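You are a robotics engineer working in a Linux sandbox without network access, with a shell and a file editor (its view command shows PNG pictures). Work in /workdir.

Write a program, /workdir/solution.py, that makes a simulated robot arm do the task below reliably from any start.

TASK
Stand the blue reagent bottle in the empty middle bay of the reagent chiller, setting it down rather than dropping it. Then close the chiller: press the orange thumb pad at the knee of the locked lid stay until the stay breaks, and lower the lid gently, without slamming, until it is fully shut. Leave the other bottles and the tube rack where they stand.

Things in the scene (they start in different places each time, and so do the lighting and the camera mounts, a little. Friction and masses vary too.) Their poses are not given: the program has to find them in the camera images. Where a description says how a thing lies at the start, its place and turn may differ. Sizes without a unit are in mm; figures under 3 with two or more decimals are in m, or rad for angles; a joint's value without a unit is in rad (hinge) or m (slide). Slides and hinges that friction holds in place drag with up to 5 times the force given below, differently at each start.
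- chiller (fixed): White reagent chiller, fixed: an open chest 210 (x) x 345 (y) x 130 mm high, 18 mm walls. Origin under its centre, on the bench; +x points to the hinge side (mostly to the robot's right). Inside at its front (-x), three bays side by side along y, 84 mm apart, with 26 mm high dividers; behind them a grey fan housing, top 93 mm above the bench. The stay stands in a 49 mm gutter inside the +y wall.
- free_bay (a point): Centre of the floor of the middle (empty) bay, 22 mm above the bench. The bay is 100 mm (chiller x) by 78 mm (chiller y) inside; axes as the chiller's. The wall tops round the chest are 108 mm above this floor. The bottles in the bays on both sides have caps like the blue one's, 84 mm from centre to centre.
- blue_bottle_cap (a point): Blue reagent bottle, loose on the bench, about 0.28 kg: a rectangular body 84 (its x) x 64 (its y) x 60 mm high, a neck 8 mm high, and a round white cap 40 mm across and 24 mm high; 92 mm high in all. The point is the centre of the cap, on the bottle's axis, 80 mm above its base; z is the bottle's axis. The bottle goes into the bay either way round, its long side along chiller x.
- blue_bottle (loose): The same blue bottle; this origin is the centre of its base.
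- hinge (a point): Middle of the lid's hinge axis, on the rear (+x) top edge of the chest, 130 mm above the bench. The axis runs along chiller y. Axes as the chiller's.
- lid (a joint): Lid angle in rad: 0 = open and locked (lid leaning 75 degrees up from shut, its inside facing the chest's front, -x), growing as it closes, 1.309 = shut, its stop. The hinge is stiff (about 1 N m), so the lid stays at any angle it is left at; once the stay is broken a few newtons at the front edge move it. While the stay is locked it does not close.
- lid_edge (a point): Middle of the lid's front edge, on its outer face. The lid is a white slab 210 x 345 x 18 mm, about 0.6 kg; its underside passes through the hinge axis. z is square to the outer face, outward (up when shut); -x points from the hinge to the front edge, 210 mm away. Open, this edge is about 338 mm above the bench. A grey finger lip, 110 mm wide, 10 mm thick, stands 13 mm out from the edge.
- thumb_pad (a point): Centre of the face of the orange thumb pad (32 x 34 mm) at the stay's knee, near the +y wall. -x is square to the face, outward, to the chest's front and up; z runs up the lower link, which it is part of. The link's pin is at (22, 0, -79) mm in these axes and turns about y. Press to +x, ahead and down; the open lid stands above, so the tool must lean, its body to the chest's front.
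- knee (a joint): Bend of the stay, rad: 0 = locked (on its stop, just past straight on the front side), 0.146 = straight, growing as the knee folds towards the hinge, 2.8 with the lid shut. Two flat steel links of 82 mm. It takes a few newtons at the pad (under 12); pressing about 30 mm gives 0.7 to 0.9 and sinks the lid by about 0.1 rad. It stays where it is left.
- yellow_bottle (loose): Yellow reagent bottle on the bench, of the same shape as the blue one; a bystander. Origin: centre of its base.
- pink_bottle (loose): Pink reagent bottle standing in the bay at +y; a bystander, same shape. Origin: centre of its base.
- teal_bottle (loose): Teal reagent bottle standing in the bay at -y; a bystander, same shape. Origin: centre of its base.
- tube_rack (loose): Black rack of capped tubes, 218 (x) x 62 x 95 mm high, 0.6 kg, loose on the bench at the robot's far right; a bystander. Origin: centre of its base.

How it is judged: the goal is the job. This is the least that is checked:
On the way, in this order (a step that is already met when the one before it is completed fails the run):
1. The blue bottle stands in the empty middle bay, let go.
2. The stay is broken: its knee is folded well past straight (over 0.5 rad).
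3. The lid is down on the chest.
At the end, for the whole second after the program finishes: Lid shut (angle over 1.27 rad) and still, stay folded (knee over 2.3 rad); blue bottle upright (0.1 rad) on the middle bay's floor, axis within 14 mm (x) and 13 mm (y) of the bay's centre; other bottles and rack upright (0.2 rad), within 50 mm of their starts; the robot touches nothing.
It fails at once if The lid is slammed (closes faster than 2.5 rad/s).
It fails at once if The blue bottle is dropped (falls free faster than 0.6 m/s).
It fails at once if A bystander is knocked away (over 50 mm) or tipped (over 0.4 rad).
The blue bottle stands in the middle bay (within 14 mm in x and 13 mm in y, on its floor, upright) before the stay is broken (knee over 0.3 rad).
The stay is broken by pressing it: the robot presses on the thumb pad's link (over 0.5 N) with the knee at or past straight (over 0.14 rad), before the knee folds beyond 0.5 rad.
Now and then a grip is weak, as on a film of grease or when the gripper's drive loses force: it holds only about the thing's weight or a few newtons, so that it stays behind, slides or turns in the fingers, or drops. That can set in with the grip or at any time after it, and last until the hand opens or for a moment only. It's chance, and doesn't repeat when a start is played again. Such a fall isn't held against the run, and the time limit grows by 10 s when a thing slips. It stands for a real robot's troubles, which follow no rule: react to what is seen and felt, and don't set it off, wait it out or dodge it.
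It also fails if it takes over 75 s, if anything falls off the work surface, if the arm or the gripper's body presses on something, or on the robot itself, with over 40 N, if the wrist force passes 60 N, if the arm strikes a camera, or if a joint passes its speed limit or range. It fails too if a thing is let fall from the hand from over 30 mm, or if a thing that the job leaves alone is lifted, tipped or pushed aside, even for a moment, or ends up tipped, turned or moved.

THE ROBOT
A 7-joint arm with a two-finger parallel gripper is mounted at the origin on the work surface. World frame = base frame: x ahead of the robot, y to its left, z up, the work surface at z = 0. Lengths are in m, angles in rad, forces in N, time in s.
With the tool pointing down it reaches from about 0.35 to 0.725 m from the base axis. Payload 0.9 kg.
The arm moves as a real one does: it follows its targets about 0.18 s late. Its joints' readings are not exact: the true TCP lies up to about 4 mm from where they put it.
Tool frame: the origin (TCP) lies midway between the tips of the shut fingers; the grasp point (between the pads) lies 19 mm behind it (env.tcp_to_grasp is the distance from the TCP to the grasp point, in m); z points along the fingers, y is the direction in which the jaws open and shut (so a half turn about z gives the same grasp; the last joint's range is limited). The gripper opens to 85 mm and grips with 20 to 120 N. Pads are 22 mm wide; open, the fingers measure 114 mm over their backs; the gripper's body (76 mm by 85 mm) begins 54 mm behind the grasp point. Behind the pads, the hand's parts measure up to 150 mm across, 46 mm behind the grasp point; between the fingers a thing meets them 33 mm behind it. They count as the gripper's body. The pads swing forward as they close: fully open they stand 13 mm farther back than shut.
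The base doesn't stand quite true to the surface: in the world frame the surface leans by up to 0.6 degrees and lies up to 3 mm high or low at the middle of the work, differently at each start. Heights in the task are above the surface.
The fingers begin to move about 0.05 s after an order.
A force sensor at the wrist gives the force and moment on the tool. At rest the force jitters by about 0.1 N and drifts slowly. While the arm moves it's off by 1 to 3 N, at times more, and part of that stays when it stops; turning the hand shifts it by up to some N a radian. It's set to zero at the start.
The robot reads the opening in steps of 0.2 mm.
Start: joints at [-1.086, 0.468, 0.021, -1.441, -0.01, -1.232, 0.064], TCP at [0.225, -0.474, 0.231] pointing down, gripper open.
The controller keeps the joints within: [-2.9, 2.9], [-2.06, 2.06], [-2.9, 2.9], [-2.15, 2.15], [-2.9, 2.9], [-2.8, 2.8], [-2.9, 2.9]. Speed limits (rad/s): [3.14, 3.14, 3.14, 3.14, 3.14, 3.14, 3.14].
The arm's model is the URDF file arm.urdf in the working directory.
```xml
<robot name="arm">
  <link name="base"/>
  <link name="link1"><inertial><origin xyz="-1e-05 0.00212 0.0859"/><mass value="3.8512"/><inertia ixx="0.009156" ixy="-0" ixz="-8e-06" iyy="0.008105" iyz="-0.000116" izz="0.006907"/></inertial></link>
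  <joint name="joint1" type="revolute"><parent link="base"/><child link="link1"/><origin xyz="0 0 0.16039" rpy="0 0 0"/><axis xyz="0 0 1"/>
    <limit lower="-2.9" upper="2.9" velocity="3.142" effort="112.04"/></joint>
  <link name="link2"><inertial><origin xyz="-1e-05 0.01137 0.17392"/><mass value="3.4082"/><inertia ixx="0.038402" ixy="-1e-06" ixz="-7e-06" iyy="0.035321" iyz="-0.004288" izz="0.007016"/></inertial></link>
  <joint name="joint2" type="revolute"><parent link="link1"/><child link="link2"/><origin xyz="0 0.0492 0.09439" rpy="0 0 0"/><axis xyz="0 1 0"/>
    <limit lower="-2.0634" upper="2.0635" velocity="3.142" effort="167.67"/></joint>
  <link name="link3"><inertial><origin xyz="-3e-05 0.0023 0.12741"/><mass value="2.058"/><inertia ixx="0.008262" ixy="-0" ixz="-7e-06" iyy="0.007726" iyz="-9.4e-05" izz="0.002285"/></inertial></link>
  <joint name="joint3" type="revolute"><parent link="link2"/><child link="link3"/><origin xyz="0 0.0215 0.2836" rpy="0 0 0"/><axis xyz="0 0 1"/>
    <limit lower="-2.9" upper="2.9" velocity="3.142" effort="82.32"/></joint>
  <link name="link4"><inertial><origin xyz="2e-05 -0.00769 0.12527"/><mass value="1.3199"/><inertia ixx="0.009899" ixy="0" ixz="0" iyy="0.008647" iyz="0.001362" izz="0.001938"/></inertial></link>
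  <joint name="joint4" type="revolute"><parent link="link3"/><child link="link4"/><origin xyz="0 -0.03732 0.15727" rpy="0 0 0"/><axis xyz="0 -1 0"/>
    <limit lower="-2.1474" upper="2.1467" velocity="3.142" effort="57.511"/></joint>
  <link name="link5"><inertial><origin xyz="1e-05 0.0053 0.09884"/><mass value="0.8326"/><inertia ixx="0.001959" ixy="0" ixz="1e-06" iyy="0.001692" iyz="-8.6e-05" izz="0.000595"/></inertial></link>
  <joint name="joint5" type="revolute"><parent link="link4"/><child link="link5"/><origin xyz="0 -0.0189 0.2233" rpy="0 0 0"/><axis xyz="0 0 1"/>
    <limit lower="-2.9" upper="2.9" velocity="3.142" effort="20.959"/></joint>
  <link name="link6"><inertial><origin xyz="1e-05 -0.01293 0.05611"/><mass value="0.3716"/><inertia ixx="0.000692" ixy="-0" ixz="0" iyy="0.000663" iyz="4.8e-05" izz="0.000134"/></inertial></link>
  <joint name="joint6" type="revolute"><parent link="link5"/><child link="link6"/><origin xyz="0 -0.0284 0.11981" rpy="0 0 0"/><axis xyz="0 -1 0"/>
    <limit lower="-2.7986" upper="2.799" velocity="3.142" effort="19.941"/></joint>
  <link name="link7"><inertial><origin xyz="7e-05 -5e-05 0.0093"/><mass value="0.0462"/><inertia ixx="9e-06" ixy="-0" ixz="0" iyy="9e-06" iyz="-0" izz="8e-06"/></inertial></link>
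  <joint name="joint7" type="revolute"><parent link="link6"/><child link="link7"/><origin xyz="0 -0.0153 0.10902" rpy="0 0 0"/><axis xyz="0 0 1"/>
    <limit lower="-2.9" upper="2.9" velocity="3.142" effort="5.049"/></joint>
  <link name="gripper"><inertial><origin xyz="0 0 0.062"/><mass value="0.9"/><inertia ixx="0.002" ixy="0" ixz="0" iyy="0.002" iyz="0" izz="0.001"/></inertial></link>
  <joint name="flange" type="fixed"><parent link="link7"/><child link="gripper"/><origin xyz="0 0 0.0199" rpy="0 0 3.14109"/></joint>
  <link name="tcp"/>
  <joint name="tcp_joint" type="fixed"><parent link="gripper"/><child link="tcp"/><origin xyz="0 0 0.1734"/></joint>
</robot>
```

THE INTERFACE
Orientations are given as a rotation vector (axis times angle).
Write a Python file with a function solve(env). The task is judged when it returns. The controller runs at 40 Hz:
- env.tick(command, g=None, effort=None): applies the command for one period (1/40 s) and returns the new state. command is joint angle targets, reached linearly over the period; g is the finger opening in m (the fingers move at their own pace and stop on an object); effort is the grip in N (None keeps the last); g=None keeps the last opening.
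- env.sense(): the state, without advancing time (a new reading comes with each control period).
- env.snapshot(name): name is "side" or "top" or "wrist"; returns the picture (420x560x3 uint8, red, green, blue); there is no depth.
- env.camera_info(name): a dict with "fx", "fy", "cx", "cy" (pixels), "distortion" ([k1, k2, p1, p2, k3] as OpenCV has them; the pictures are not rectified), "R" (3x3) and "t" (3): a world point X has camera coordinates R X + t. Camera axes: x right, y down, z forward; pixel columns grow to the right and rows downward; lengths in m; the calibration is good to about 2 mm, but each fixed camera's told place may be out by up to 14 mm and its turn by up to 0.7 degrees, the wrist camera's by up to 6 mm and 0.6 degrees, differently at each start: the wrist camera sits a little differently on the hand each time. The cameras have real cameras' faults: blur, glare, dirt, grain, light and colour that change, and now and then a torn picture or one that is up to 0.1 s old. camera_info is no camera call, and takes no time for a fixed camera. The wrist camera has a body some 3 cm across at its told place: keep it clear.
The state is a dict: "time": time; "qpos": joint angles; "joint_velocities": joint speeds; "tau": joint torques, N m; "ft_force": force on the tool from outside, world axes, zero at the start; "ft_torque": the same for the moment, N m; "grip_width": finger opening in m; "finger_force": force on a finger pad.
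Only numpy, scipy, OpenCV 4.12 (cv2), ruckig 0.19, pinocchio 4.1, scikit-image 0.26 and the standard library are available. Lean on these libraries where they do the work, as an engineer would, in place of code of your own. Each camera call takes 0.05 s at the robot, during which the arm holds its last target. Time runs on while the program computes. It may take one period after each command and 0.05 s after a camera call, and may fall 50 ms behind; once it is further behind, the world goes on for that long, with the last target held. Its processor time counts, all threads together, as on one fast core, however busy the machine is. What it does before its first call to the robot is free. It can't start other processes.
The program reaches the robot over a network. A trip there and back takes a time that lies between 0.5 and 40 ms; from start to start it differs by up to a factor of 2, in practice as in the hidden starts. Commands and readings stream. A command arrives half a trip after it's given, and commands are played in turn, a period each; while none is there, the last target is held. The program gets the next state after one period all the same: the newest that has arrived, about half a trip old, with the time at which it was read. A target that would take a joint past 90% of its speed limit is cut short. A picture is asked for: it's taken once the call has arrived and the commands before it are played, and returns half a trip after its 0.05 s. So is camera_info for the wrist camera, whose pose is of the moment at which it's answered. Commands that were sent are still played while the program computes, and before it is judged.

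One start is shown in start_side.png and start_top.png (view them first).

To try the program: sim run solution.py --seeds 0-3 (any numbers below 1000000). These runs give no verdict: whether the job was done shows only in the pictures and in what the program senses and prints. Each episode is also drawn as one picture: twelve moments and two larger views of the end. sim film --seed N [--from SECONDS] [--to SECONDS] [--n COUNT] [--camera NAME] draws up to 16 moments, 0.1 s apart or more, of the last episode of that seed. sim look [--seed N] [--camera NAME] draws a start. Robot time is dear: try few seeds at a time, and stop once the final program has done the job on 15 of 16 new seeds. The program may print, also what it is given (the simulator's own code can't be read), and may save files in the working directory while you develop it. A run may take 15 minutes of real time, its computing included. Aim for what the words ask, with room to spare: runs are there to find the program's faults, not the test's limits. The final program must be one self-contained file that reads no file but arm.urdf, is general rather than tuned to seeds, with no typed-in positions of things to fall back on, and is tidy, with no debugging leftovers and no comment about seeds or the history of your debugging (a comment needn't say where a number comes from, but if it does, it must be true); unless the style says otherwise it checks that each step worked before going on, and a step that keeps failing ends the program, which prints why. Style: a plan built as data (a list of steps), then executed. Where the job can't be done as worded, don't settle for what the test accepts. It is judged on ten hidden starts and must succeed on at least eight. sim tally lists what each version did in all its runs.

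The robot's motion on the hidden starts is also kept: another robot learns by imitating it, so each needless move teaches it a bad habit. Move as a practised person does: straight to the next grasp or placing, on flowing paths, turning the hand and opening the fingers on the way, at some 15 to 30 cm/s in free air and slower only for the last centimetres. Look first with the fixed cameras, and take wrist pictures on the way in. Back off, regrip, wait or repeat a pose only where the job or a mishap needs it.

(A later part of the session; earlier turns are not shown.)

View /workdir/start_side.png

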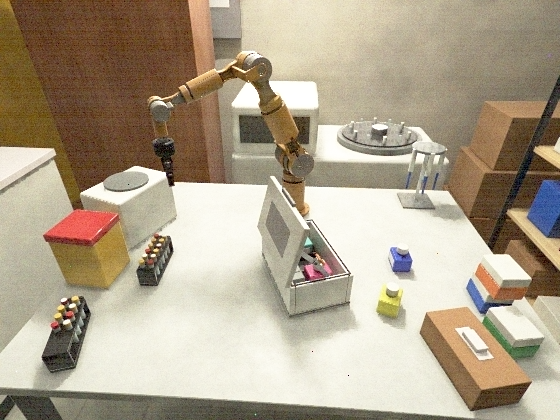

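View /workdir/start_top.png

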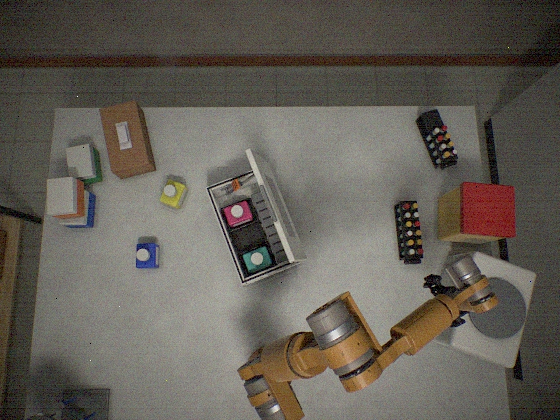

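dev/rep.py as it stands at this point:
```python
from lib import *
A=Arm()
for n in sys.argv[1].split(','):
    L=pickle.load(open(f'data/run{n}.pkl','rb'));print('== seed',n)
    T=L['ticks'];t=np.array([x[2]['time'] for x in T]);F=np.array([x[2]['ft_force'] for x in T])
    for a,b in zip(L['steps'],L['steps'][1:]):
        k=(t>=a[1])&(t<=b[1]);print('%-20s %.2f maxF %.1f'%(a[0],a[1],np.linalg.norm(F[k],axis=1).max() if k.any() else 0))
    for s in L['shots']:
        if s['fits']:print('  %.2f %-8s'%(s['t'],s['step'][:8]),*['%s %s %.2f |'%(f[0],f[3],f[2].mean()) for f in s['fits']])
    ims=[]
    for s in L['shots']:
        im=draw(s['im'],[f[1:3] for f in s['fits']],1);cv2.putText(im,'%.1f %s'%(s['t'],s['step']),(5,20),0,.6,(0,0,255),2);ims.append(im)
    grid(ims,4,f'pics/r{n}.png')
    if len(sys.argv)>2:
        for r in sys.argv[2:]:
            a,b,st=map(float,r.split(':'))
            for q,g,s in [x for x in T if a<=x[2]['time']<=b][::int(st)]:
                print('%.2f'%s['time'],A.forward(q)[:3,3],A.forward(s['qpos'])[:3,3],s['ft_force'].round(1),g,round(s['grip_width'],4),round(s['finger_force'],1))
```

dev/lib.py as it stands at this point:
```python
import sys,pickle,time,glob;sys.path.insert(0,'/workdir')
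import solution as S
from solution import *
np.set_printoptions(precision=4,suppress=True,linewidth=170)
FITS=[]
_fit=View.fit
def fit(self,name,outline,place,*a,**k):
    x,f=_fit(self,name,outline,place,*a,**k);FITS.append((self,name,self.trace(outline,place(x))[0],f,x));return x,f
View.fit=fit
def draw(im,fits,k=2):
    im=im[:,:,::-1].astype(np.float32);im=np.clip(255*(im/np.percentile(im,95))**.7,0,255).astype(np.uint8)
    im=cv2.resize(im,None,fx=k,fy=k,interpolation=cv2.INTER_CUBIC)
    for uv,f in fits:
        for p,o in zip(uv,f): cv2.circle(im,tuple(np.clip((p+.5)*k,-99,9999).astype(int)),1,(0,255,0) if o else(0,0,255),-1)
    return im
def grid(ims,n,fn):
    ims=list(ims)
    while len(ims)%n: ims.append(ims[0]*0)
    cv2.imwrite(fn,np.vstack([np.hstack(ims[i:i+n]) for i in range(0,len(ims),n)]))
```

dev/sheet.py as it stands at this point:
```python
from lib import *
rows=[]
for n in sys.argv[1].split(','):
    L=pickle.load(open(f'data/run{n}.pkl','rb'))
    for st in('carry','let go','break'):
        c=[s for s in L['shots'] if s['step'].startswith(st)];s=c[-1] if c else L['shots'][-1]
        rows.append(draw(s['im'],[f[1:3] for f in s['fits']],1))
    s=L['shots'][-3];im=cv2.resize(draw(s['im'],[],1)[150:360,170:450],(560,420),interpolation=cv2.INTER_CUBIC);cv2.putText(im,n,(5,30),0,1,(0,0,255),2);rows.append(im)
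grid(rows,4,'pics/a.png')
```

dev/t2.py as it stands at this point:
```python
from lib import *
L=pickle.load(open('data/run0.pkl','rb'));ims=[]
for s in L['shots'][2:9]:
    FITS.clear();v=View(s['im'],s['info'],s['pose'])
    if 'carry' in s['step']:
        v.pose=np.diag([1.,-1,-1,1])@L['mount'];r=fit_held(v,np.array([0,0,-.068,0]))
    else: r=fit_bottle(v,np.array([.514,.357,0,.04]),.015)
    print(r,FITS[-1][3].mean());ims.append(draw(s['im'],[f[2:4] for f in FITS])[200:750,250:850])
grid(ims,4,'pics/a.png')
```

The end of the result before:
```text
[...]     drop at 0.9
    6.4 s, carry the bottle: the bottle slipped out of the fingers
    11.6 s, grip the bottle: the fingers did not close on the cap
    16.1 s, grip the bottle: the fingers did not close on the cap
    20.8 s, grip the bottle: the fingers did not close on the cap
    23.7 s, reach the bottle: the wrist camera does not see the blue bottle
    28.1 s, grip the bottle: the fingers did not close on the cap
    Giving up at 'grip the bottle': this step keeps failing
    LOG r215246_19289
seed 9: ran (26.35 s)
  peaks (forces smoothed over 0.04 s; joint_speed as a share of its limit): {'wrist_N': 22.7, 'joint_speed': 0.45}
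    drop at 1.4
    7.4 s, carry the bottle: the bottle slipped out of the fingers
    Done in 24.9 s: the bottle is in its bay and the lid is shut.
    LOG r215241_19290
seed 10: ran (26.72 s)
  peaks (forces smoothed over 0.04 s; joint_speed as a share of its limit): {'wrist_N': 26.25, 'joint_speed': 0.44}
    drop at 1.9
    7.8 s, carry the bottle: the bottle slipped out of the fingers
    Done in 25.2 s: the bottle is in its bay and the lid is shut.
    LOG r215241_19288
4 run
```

```bash
cd /workdir; python dev/rep.py 8,9,10 | cut -c1-200; ls -t pics | head
```

View /workdir/pics/r8.png

View /workdir/pics/r10.png

```text
== seed 8
survey the bench     0.00 maxF 0.0
cross the lid        0.00 maxF 5.6
reach the bottle     1.83 maxF 7.5
grip the bottle      4.33 maxF 22.2
carry the bottle     5.06 maxF 29.4
reach the bottle     7.65 maxF 7.7
grip the bottle      9.85 maxF 7.4
reach the bottle     13.11 maxF 7.3
grip the bottle      14.44 maxF 7.8
reach the bottle     17.73 maxF 6.7
grip the bottle      19.06 maxF 6.9
reach the bottle     22.34 maxF 7.5
reach the bottle     25.10 maxF 7.3
grip the bottle      26.43 maxF 7.4
  0.07 survey t dark [ 0.58    0.0523  0.     -1.0906] 1.00 | blue [0.374  0.1948 0.     1.9125] 1.00 |
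  0.13 survey t dark [-0.0029  0.0017  0.0001 -0.0008  0.      0.0034] 1.00 |
  3.48 reach th blue [ 0.3683  0.1981 -0.0042  1.9269] 1.00 |
  3.91 reach th blue [ 0.3688  0.1986 -0.0026  1.9287] 0.97 |
  7.22 carry th blue [0.5577 0.0612 0.022  2.051 ] 0.00 | blue on black [0.5667 0.0462 0.022  2.051 ] 0.00 |
  7.39 carry th blue [ 0.3045  0.1608 -0.      1.9319] 0.39 | blue on black [ 0.3039  0.1592 -0.      1.9   ] 0.35 |
  7.55 carry th blue [ 0.3048  0.161  -0.      1.9291] 0.39 | blue on black [ 0.3043  0.1593 -0.      1.8955] 0.35 |
  7.72 carry th blue [ 0.3076  0.1612 -0.      1.7314] 0.67 |
  9.03 reach th blue [0.3052 0.1605 0.0005 1.9329] 0.64 |
  9.43 reach th blue [ 0.3057  0.161  -0.0001  1.9339] 0.60 |
  12.94 grip the blue [0.5307 0.0792 0.022  2.051 ] 0.00 | blue on black [0.5307 0.0822 0.022  2.051 ] 0.00 |
  13.11 grip the blue [ 0.305   0.1613 -0.      1.9307] 0.60 |
  13.62 reach th blue [ 0.305   0.1612 -0.0004  1.9317] 0.60 |
  14.02 reach th blue [ 0.3055  0.161  -0.0074  1.9299] 0.58 |
  17.56 grip the blue [0.5279 0.0761 0.0222 2.051 ] 0.01 | blue on black [0.5667 0.0462 0.022  2.051 ] 0.00 |
  17.73 grip the blue [ 0.3049  0.1613 -0.      1.9283] 0.61 |
  18.24 reach th blue [ 0.3049  0.1614 -0.0002  1.9316] 0.62 |
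  18.63 reach th blue [ 0.3049  0.1617 -0.0007  1.9331] 0.57 |
  22.18 grip the blue [0.5307 0.0822 0.022  2.051 ] 0.00 | blue on black [0.5667 0.0462 0.022  2.051 ] 0.00 |
  22.34 grip the blue [ 0.3049  0.1614 -0.      1.9292] 0.62 |
  22.86 reach th blue [ 0.305   0.1614 -0.0009  1.9285] 0.60 |
  23.27 reach th blue [ 0.3048  0.1618 -0.0003  1.9323] 0.55 | blue on black [ 0.305   0.1604 -0.0035  1.933 ] 0.51 |
  23.43 reach th blue [0.305  0.1619 0.0005 1.9361] 0.50 | blue on black [ 0.305   0.1606 -0.0014  1.939 ] 0.48 |
  23.60 reach th blue [0.3049 0.1622 0.0006 1.9339] 0.47 | blue on black [ 0.3048  0.1611 -0.0008  1.9354] 0.50 |
  24.94 reach th blue [0.5637 0.0462 0.022  2.051 ] 0.00 | blue on black [0.5637 0.0462 0.022  2.051 ] 0.00 |
  25.10 reach th blue [ 0.305   0.1612 -0.      1.9237] 0.61 |
  25.62 reach th blue [ 0.305   0.1614 -0.0001  1.9306] 0.61 |
  26.01 reach th blue [ 0.3051  0.1616 -0.0007  1.9299] 0.61 |
== seed 9
survey the bench     0.00 maxF 0.0
cross the lid        0.00 maxF 2.8
reach the bottle     1.71 maxF 5.7
grip the bottle      4.82 maxF 19.3
carry the bottle     5.52 maxF 23.0
reach the bottle     8.34 maxF 5.6
grip the bottle      10.24 maxF 15.4
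carry the bottle     10.94 maxF 23.0
set the bottle down  13.09 maxF 11.5
let go               15.02 maxF 15.6
break the stay       15.78 maxF 23.7
reach over the lid   18.88 maxF 7.1
shut the lid         20.60 maxF 22.0
withdraw             23.75 maxF 22.7
  0.07 survey t dark [ 0.5537 -0.0473  0.     -1.0946] 1.00 | blue [ 0.5004  0.289  -0.      0.9289] 0.91 |
  0.13 survey t dark [ 0.0015  0.0005 -0.0002 -0.0003  0.0002 -0.0009] 1.00 |
  3.95 reach th blue [ 0.4828  0.282  -0.004   0.9366] 0.99 |
  4.39 reach th blue [ 0.4825  0.2815 -0.0054  0.9414] 0.99 |
  8.18 carry th blue [ 0.5321 -0.02    0.0221  2.0472] 0.07 | blue on black [ 0.5015 -0.0383  0.022   2.047 ] 0.00 |
  8.34 carry th blue [ 0.4793  0.1193 -0.      1.7256] 0.56 |
  9.43 reach th blue [0.4825 0.1172 0.001  1.7216] 1.00 |
  9.82 reach th blue [ 0.4828  0.118  -0.0019  1.7239] 1.00 |
  12.68 carry th dark [ 0.5517 -0.0436 -0.0006 -1.0814] 0.94 | blue on black [ 0.0002  0.0005 -0.071  -0.0095] 0.98 |
  13.09 carry th dark [ 0.552  -0.0444 -0.0007 -1.0798] 0.91 | blue on black [-0.      0.0004 -0.0718  0.0047] 0.98 |
  15.78 let go   blue [ 0.5189 -0.031   0.0188  2.0844] 0.60 |
  18.88 break th orange [0.3769 0.0004] 0.91 |
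== seed 10
survey the bench     0.00 maxF 0.0
cross the lid        0.00 maxF 3.7
reach the bottle     1.43 maxF 6.3
grip the bottle      4.69 maxF 14.9
carry the bottle     5.39 maxF 19.6
reach the bottle     8.72 maxF 5.0
grip the bottle      10.53 maxF 19.1
carry the bottle     11.26 maxF 24.2
set the bottle down  13.57 maxF 13.9
let go               15.49 maxF 15.3
break the stay       16.26 maxF 25.8
reach over the lid   19.32 maxF 5.5
shut the lid         20.98 maxF 22.5
withdraw             24.12 maxF 25.3
  0.07 survey t dark [ 0.4778 -0.2167 -0.     -1.347 ] 1.00 | blue [ 0.497   0.2378 -0.      1.7338] 1.00 |
  0.13 survey t dark [-0.0044  0.0024  0.0044 -0.0005 -0.0016 -0.0008] 0.88 |
  3.85 reach th blue [ 0.4923  0.2313 -0.0001  1.7524] 1.00 |
  4.27 reach th blue [ 0.4932  0.2311 -0.0007  1.7563] 0.98 |
  8.56 carry th blue [ 0.4664 -0.1876  0.022   1.7946] 0.00 | blue on black [ 0.4274 -0.1846  0.022   1.7946] 0.00 |
  8.72 carry th blue [ 0.4302 -0.0035 -0.      1.9915] 0.89 |
  9.72 reach th blue [ 0.4324 -0.0048 -0.0005  1.9882] 1.00 |
  10.11 reach th blue [ 0.4331 -0.0048 -0.0009  1.9911] 1.00 |
  13.12 carry th dark [ 0.4776 -0.2117  0.0006 -1.328 ] 0.94 | blue on black [ 0.0005  0.0006 -0.0679  0.0001] 0.76 |
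  13.57 carry th dark [ 0.4781 -0.2117  0.0008 -1.3286] 0.93 | blue on black [ 0.0001  0.0006 -0.068   0.0021] 0.86 |
  16.26 let go   blue [ 0.4482 -0.1877  0.0267  1.8415] 0.66 |
  19.32 break th orange [ 0.3454 -0.0003] 0.81 |
r10.png
r9.png
r8.png
film_27_10.png
film_27_9.png
film_27_8.png
film_27_7.png
part_1_5.png
r5.png
a.png
```

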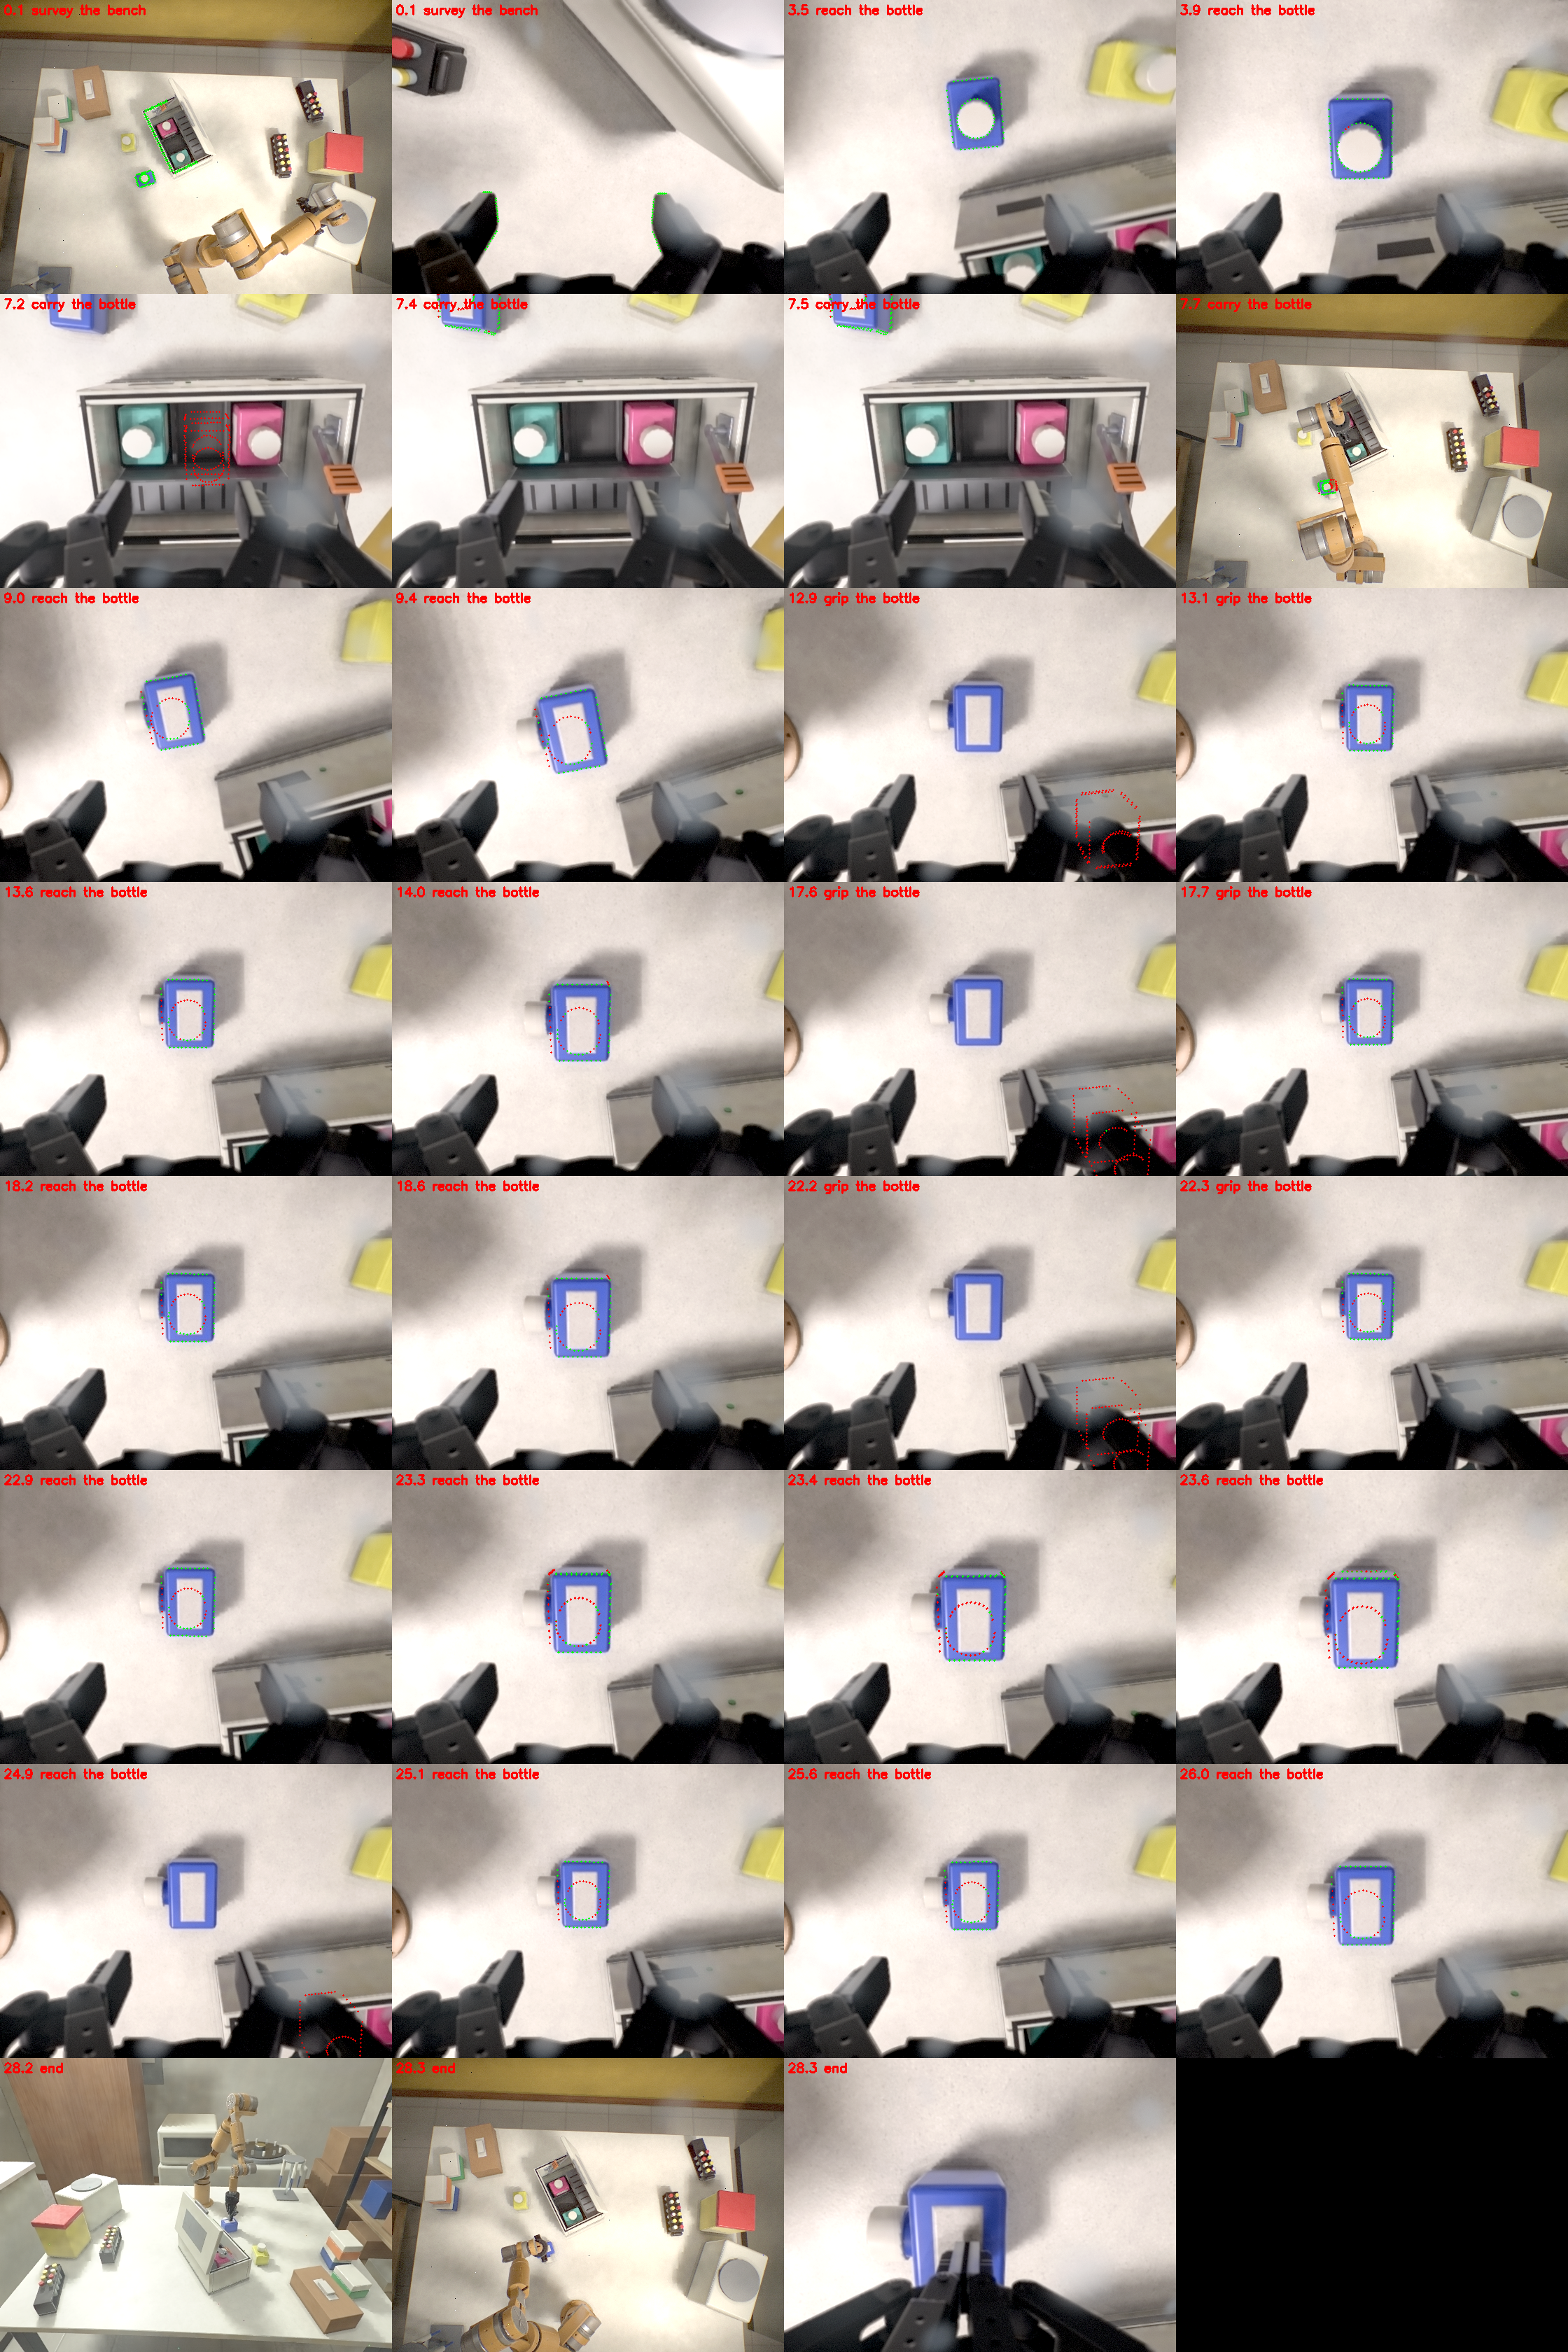

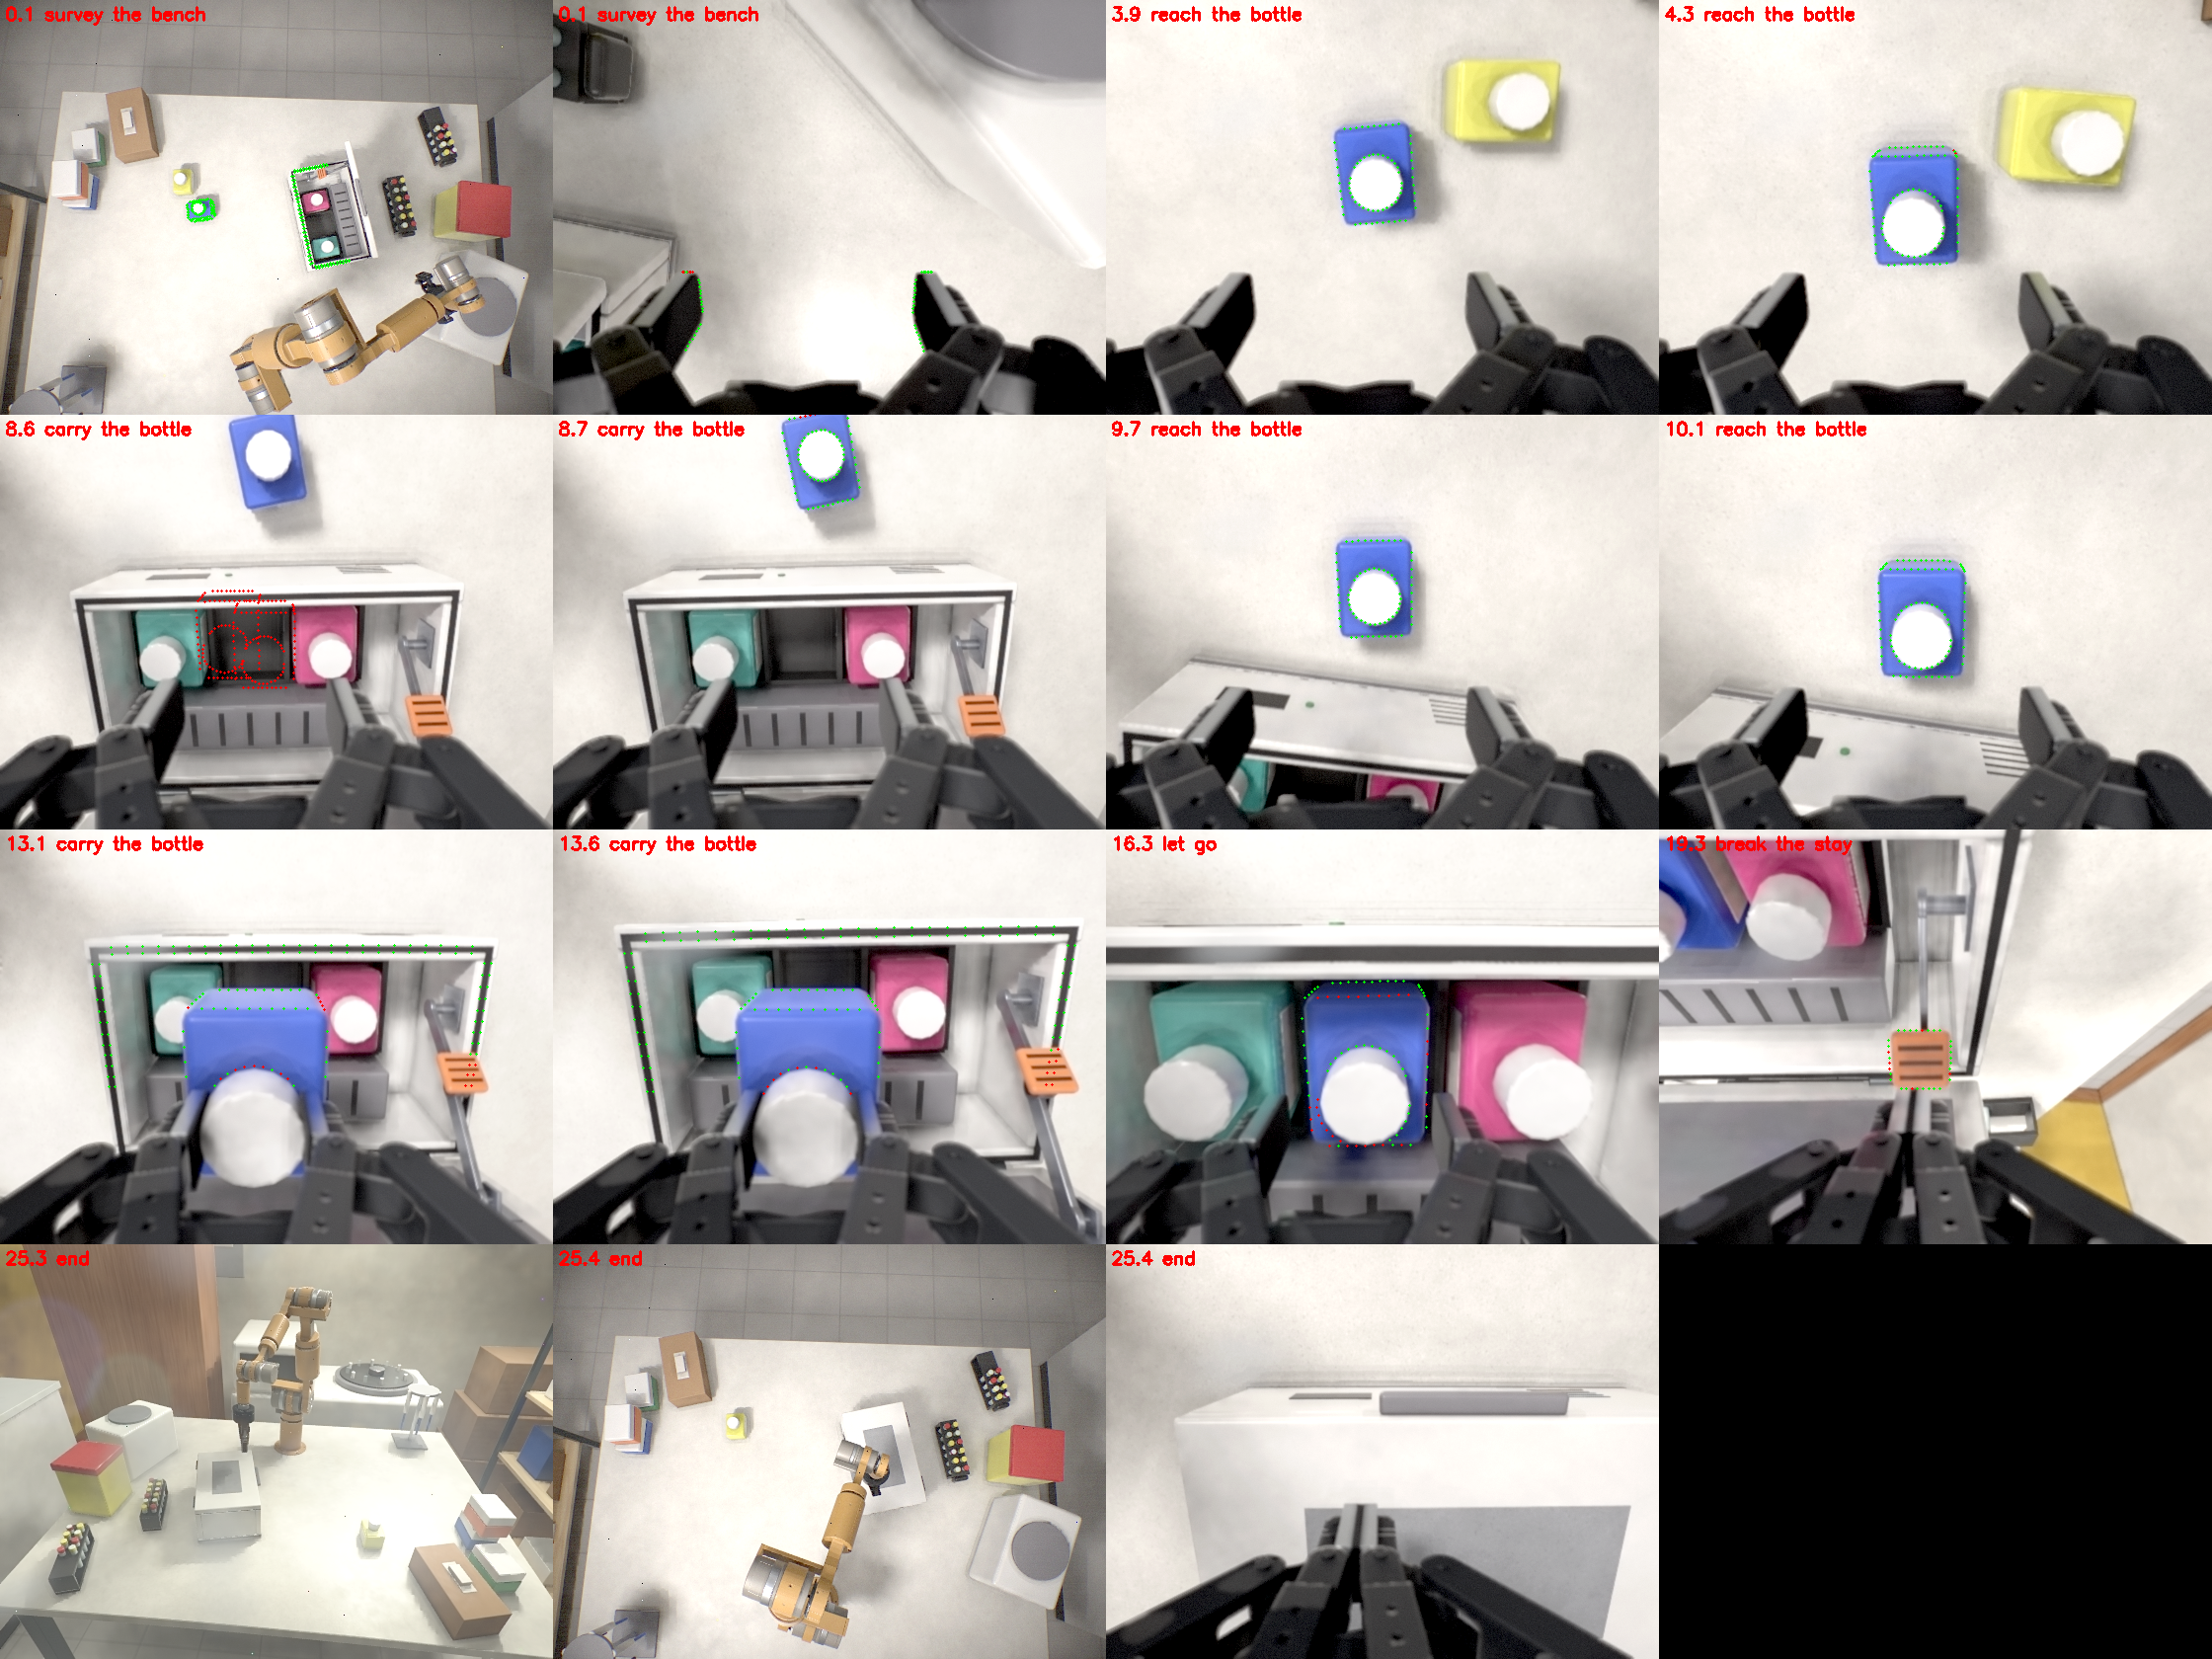

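```bash
cd /workdir; cat > dev/clear.py <<'E'
from lib import *
A=Arm()
def boxd(P,lo,hi): return np.linalg.norm(np.maximum(np.maximum(lo-P,P-hi),0),axis=1).min()
def box(x,y,z): return np.array(np.meshgrid(np.linspace(*x,5),np.linspace(*y,7),np.linspace(*z,5))).reshape(3,-1).T
plot=np.full((900,1500,3),255,np.uint8)
for j,n in enumerate(sys.argv[1].split(',')):
    L=pickle.load(open(f'data/run{n}.pkl','rb'));ch=L['steps'][-2][2];Ci=np.linalg.inv(frame(ch));out={}
    t=np.array([x[2]['time'] for x in L['ticks']]);P=[];Q=np.array([x[2]['qpos'] for x in L['ticks']])
    for q,g,s in L['ticks']:
        T=A.forward(s['qpos']);P.append(T[:3,3].copy());st=[x for x in L['steps'] if x[1]<=s['time']-.4] or L['steps'][:1];st=st[-1][0]
        w=s['grip_width']/2
        H=np.r_[box((-.011,.011),(-w-.014,w+.014),(-.04,0)),box((-.02,.02),(-.075,.075),(-.09,-.06)),box((-.038,.038),(-.043,.043),(-.173,-.073)),box((.056,.087),(-.015,.02),(-.157,-.126))]
        H=apply(Ci@T,H)
        if st in('shut the lid','withdraw','end'):continue
        op=LID_OPEN-(.1 if st=='reach over the lid' else 0);Hl=apply(np.linalg.inv(lid_frame(op)),H)
        d=min(boxd(Hl,np.array([-.21,-.1725,0]),np.array([0,.1725,.018])),boxd(Hl,np.array([-.223,-.055,0]),np.array([0,.055,.018])))
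        dw=min(boxd(H,np.array([-.105,-.1725,0]),np.array([-.087,.1725,.13])),boxd(H,np.array([-.105,.1545,0]),np.array([.105,.1725,.13])))
        dp=boxd(apply(np.linalg.inv(pad_frame(0)),H),np.array([0,-.016,-.017]),np.array([.01,.016,.017]))
        out[st]=np.minimum(out.get(st,9),[d,dw,dp])
    print(n,{k[:9]:(v*1000).round().astype(int).tolist() for k,v in out.items()},'q',Q.min(0).round(1),Q.max(0).round(1))
    v=np.linalg.norm(np.diff(P,axis=0),axis=1)/np.diff(t)
    if j<3:
        for y in(0,.1,.2,.3):cv2.line(plot,(0,int(290+300*j-y*800)),(1500,int(290+300*j-y*800)),(200,200,200))
        cv2.polylines(plot,[np.c_[t[1:]*65,290+300*j-v*800].astype(np.int32)],False,(0,0,0))
        for s in L['steps']:cv2.putText(plot,s[0][:7],(int(s[1]*65),20+300*j),0,.4,(0,0,255))
cv2.imwrite('pics/a.png',plot)
E
python dev/clear.py 1,2,3,4,5,6,7,9,10
python - <<'E'
import pickle,numpy as np
for n in range(1,11):
    L=pickle.load(open(f'/workdir/data/run{n}.pkl','rb'))
    print(n,[(s['step'][:3]+s['cam'][0],round(float(f[2].mean()),2),round(float(f[2][-20:].mean()),2)) for s in L['shots'] for f in s['fits'] if f[0]=='blue' and f[2].mean()>.3])
E
```

View /workdir/pics/a.png

```text
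1 {'survey th': [340, 471, 642], 'cross the': [82, 260, 325], 'reach the': [74, 72, 155], 'grip the ': [265, 72, 156], 'carry the': [35, 73, 103], 'set the b': [37, 37, 61], 'let go': [38, 37, 61], 'break the': [49, 31, 0], 'reach ove': [33, 124, 67]} q [-1.1  0.   0.  -1.8 -0.8 -1.6 -2.2] [ 0.5  0.8  0.6 -1.1 -0.  -0.9  0.3]
2 {'survey th': [229, 414, 507], 'cross the': [57, 262, 327], 'reach the': [57, 199, 242], 'grip the ': [487, 325, 408], 'carry the': [29, 102, 103], 'set the b': [35, 39, 61], 'let go': [35, 39, 62], 'break the': [46, 31, 0], 'reach ove': [32, 121, 66]} q [-1.1  0.  -0.1 -1.8 -0.7 -1.6 -2.1] [ 0.5  0.9  0.7 -0.9 -0.  -0.8  0.1]
3 {'survey th': [292, 451, 586], 'cross the': [72, 264, 343], 'reach the': [55, 112, 193], 'grip the ': [300, 111, 197], 'carry the': [35, 102, 104], 'set the b': [37, 38, 61], 'let go': [37, 38, 62], 'break the': [47, 31, 0], 'reach ove': [33, 121, 66]} q [-1.1  0.   0.  -1.8 -0.8 -1.6 -2.2] [ 0.4  0.8  0.6 -1.1 -0.  -0.8  0.1]
4 {'survey th': [191, 360, 488], 'cross the': [110, 269, 406], 'reach the': [130, 202, 363], 'grip the ': [504, 326, 438], 'carry the': [34, 98, 101], 'set the b': [36, 36, 61], 'let go': [38, 36, 61], 'break the': [47, 31, 0], 'reach ove': [33, 121, 65]} q [-1.1 -0.1 -0.1 -1.9 -0.8 -1.6 -2.2] [ 0.4  0.9  0.7 -1.1  0.1 -0.8  0.2]
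5 {'survey th': [257, 427, 547], 'cross the': [83, 265, 361], 'reach the': [89, 188, 285], 'grip the ': [430, 244, 337], 'carry the': [36, 100, 103], 'set the b': [37, 37, 61], 'let go': [37, 37, 61], 'break the': [47, 31, 0], 'reach ove': [33, 120, 64]} q [-1.1 -0.   0.  -1.8 -0.8 -1.6 -2.1] [ 0.4  0.9  0.6 -1.1  0.  -0.9  0.5]
6 {'survey th': [284, 462, 563], 'cross the': [50, 263, 263], 'reach the': [63, 124, 189], 'grip the ': [278, 121, 189], 'carry the': [36, 101, 103], 'set the b': [37, 38, 61], 'let go': [38, 38, 62], 'break the': [47, 31, 0], 'reach ove': [32, 120, 65]} q [-1.1  0.1  0.  -1.8 -0.8 -1.6 -2. ] [ 0.4  0.8  0.5 -1.1 -0.  -0.8  1.6]
7 {'survey th': [222, 414, 488], 'cross the': [49, 260, 316], 'reach the': [53, 174, 214], 'grip the ': [378, 213, 296], 'carry the': [33, 101, 103], 'set the b': [36, 37, 61], 'let go': [37, 36, 62], 'break the': [46, 29, 0], 'reach ove': [32, 120, 64]} q [-1.1 -0.1 -0.1 -1.9 -0.8 -1.6 -2.1] [ 0.4  0.7  0.7 -1.1  0.  -0.7  0.1]
9 {'survey th': [272, 413, 574], 'cross the': [93, 265, 363], 'reach the': [48, 27, 115], 'grip the ': [192, 25, 115], 'carry the': [34, 29, 106], 'set the b': [38, 40, 61], 'let go': [38, 40, 62], 'break the': [49, 29, 0], 'reach ove': [34, 119, 63]} q [-1.1  0.  -0.1 -1.8 -0.8 -1.6 -2.3] [ 0.5  0.8  0.6 -1.1  0.  -0.8  0.1]
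10 {'survey th': [101, 290, 397], 'cross the': [53, 262, 319], 'reach the': [57, 65, 141], 'grip the ': [233, 63, 170], 'carry the': [33, 65, 101], 'set the b': [37, 37, 60], 'let go': [39, 37, 61], 'break the': [48, 30, 0], 'reach ove': [33, 118, 62]} q [-1.1  0.  -0.2 -2.  -0.8 -1.6 -2.4] [ 0.3  0.7  0.6 -1.1  0.  -0.7  0.1]
1 [('surt', 0.89, 1.0), ('reaw', 1.0, 1.0), ('reaw', 0.9, 1.0), ('letw', 0.71, 1.0)]
2 [('surt', 1.0, 1.0), ('reaw', 1.0, 1.0), ('reaw', 1.0, 1.0), ('letw', 0.52, 1.0), ('letw', 0.67, 1.0)]
3 [('surt', 0.93, 1.0), ('reaw', 1.0, 1.0), ('reaw', 1.0, 1.0), ('letw', 0.84, 0.4)]
4 [('surt', 0.9, 1.0), ('reaw', 1.0, 1.0), ('reaw', 1.0, 1.0), ('letw', 0.76, 0.5)]
5 [('surt', 0.92, 1.0), ('reaw', 1.0, 1.0), ('reaw', 0.96, 1.0), ('letw', 0.83, 0.85)]
6 [('surt', 0.85, 1.0), ('reaw', 0.93, 0.85), ('reaw', 0.94, 0.95), ('letw', 0.76, 1.0)]
7 [('surt', 0.97, 1.0), ('reaw', 1.0, 1.0), ('reaw', 0.99, 1.0), ('carw', 1.0, 1.0), ('reaw', 1.0, 1.0), ('reaw', 1.0, 1.0), ('letw', 0.78, 0.3)]
8 [('surt', 1.0, 1.0), ('reaw', 1.0, 1.0), ('reaw', 0.97, 1.0), ('carw', 0.39, 0.15), ('carw', 0.39, 0.1), ('cart', 0.67, 0.55), ('reaw', 0.64, 0.5), ('reaw', 0.6, 0.45), ('griw', 0.6, 0.4), ('reaw', 0.6, 0.4), ('reaw', 0.58, 0.4), ('griw', 0.61, 0.4), ('reaw', 0.62, 0.45), ('reaw', 0.57, 0.45), ('griw', 0.62, 0.4), ('reaw', 0.6, 0.45), ('reaw', 0.55, 0.45), ('reaw', 0.5, 0.3), ('reaw', 0.47, 0.15), ('reaw', 0.61, 0.4), ('reaw', 0.61, 0.45), ('reaw', 0.61, 0.45)]
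9 [('surt', 0.91, 1.0), ('reaw', 0.99, 0.95), ('reaw', 0.99, 1.0), ('carw', 0.56, 0.7), ('reaw', 1.0, 1.0), ('reaw', 1.0, 1.0), ('letw', 0.6, 1.0)]
10 [('surt', 1.0, 1.0), ('reaw', 1.0, 1.0), ('reaw', 0.98, 1.0), ('carw', 0.89, 1.0), ('reaw', 1.0, 1.0), ('reaw', 1.0, 1.0), ('letw', 0.66, 0.65)]
```

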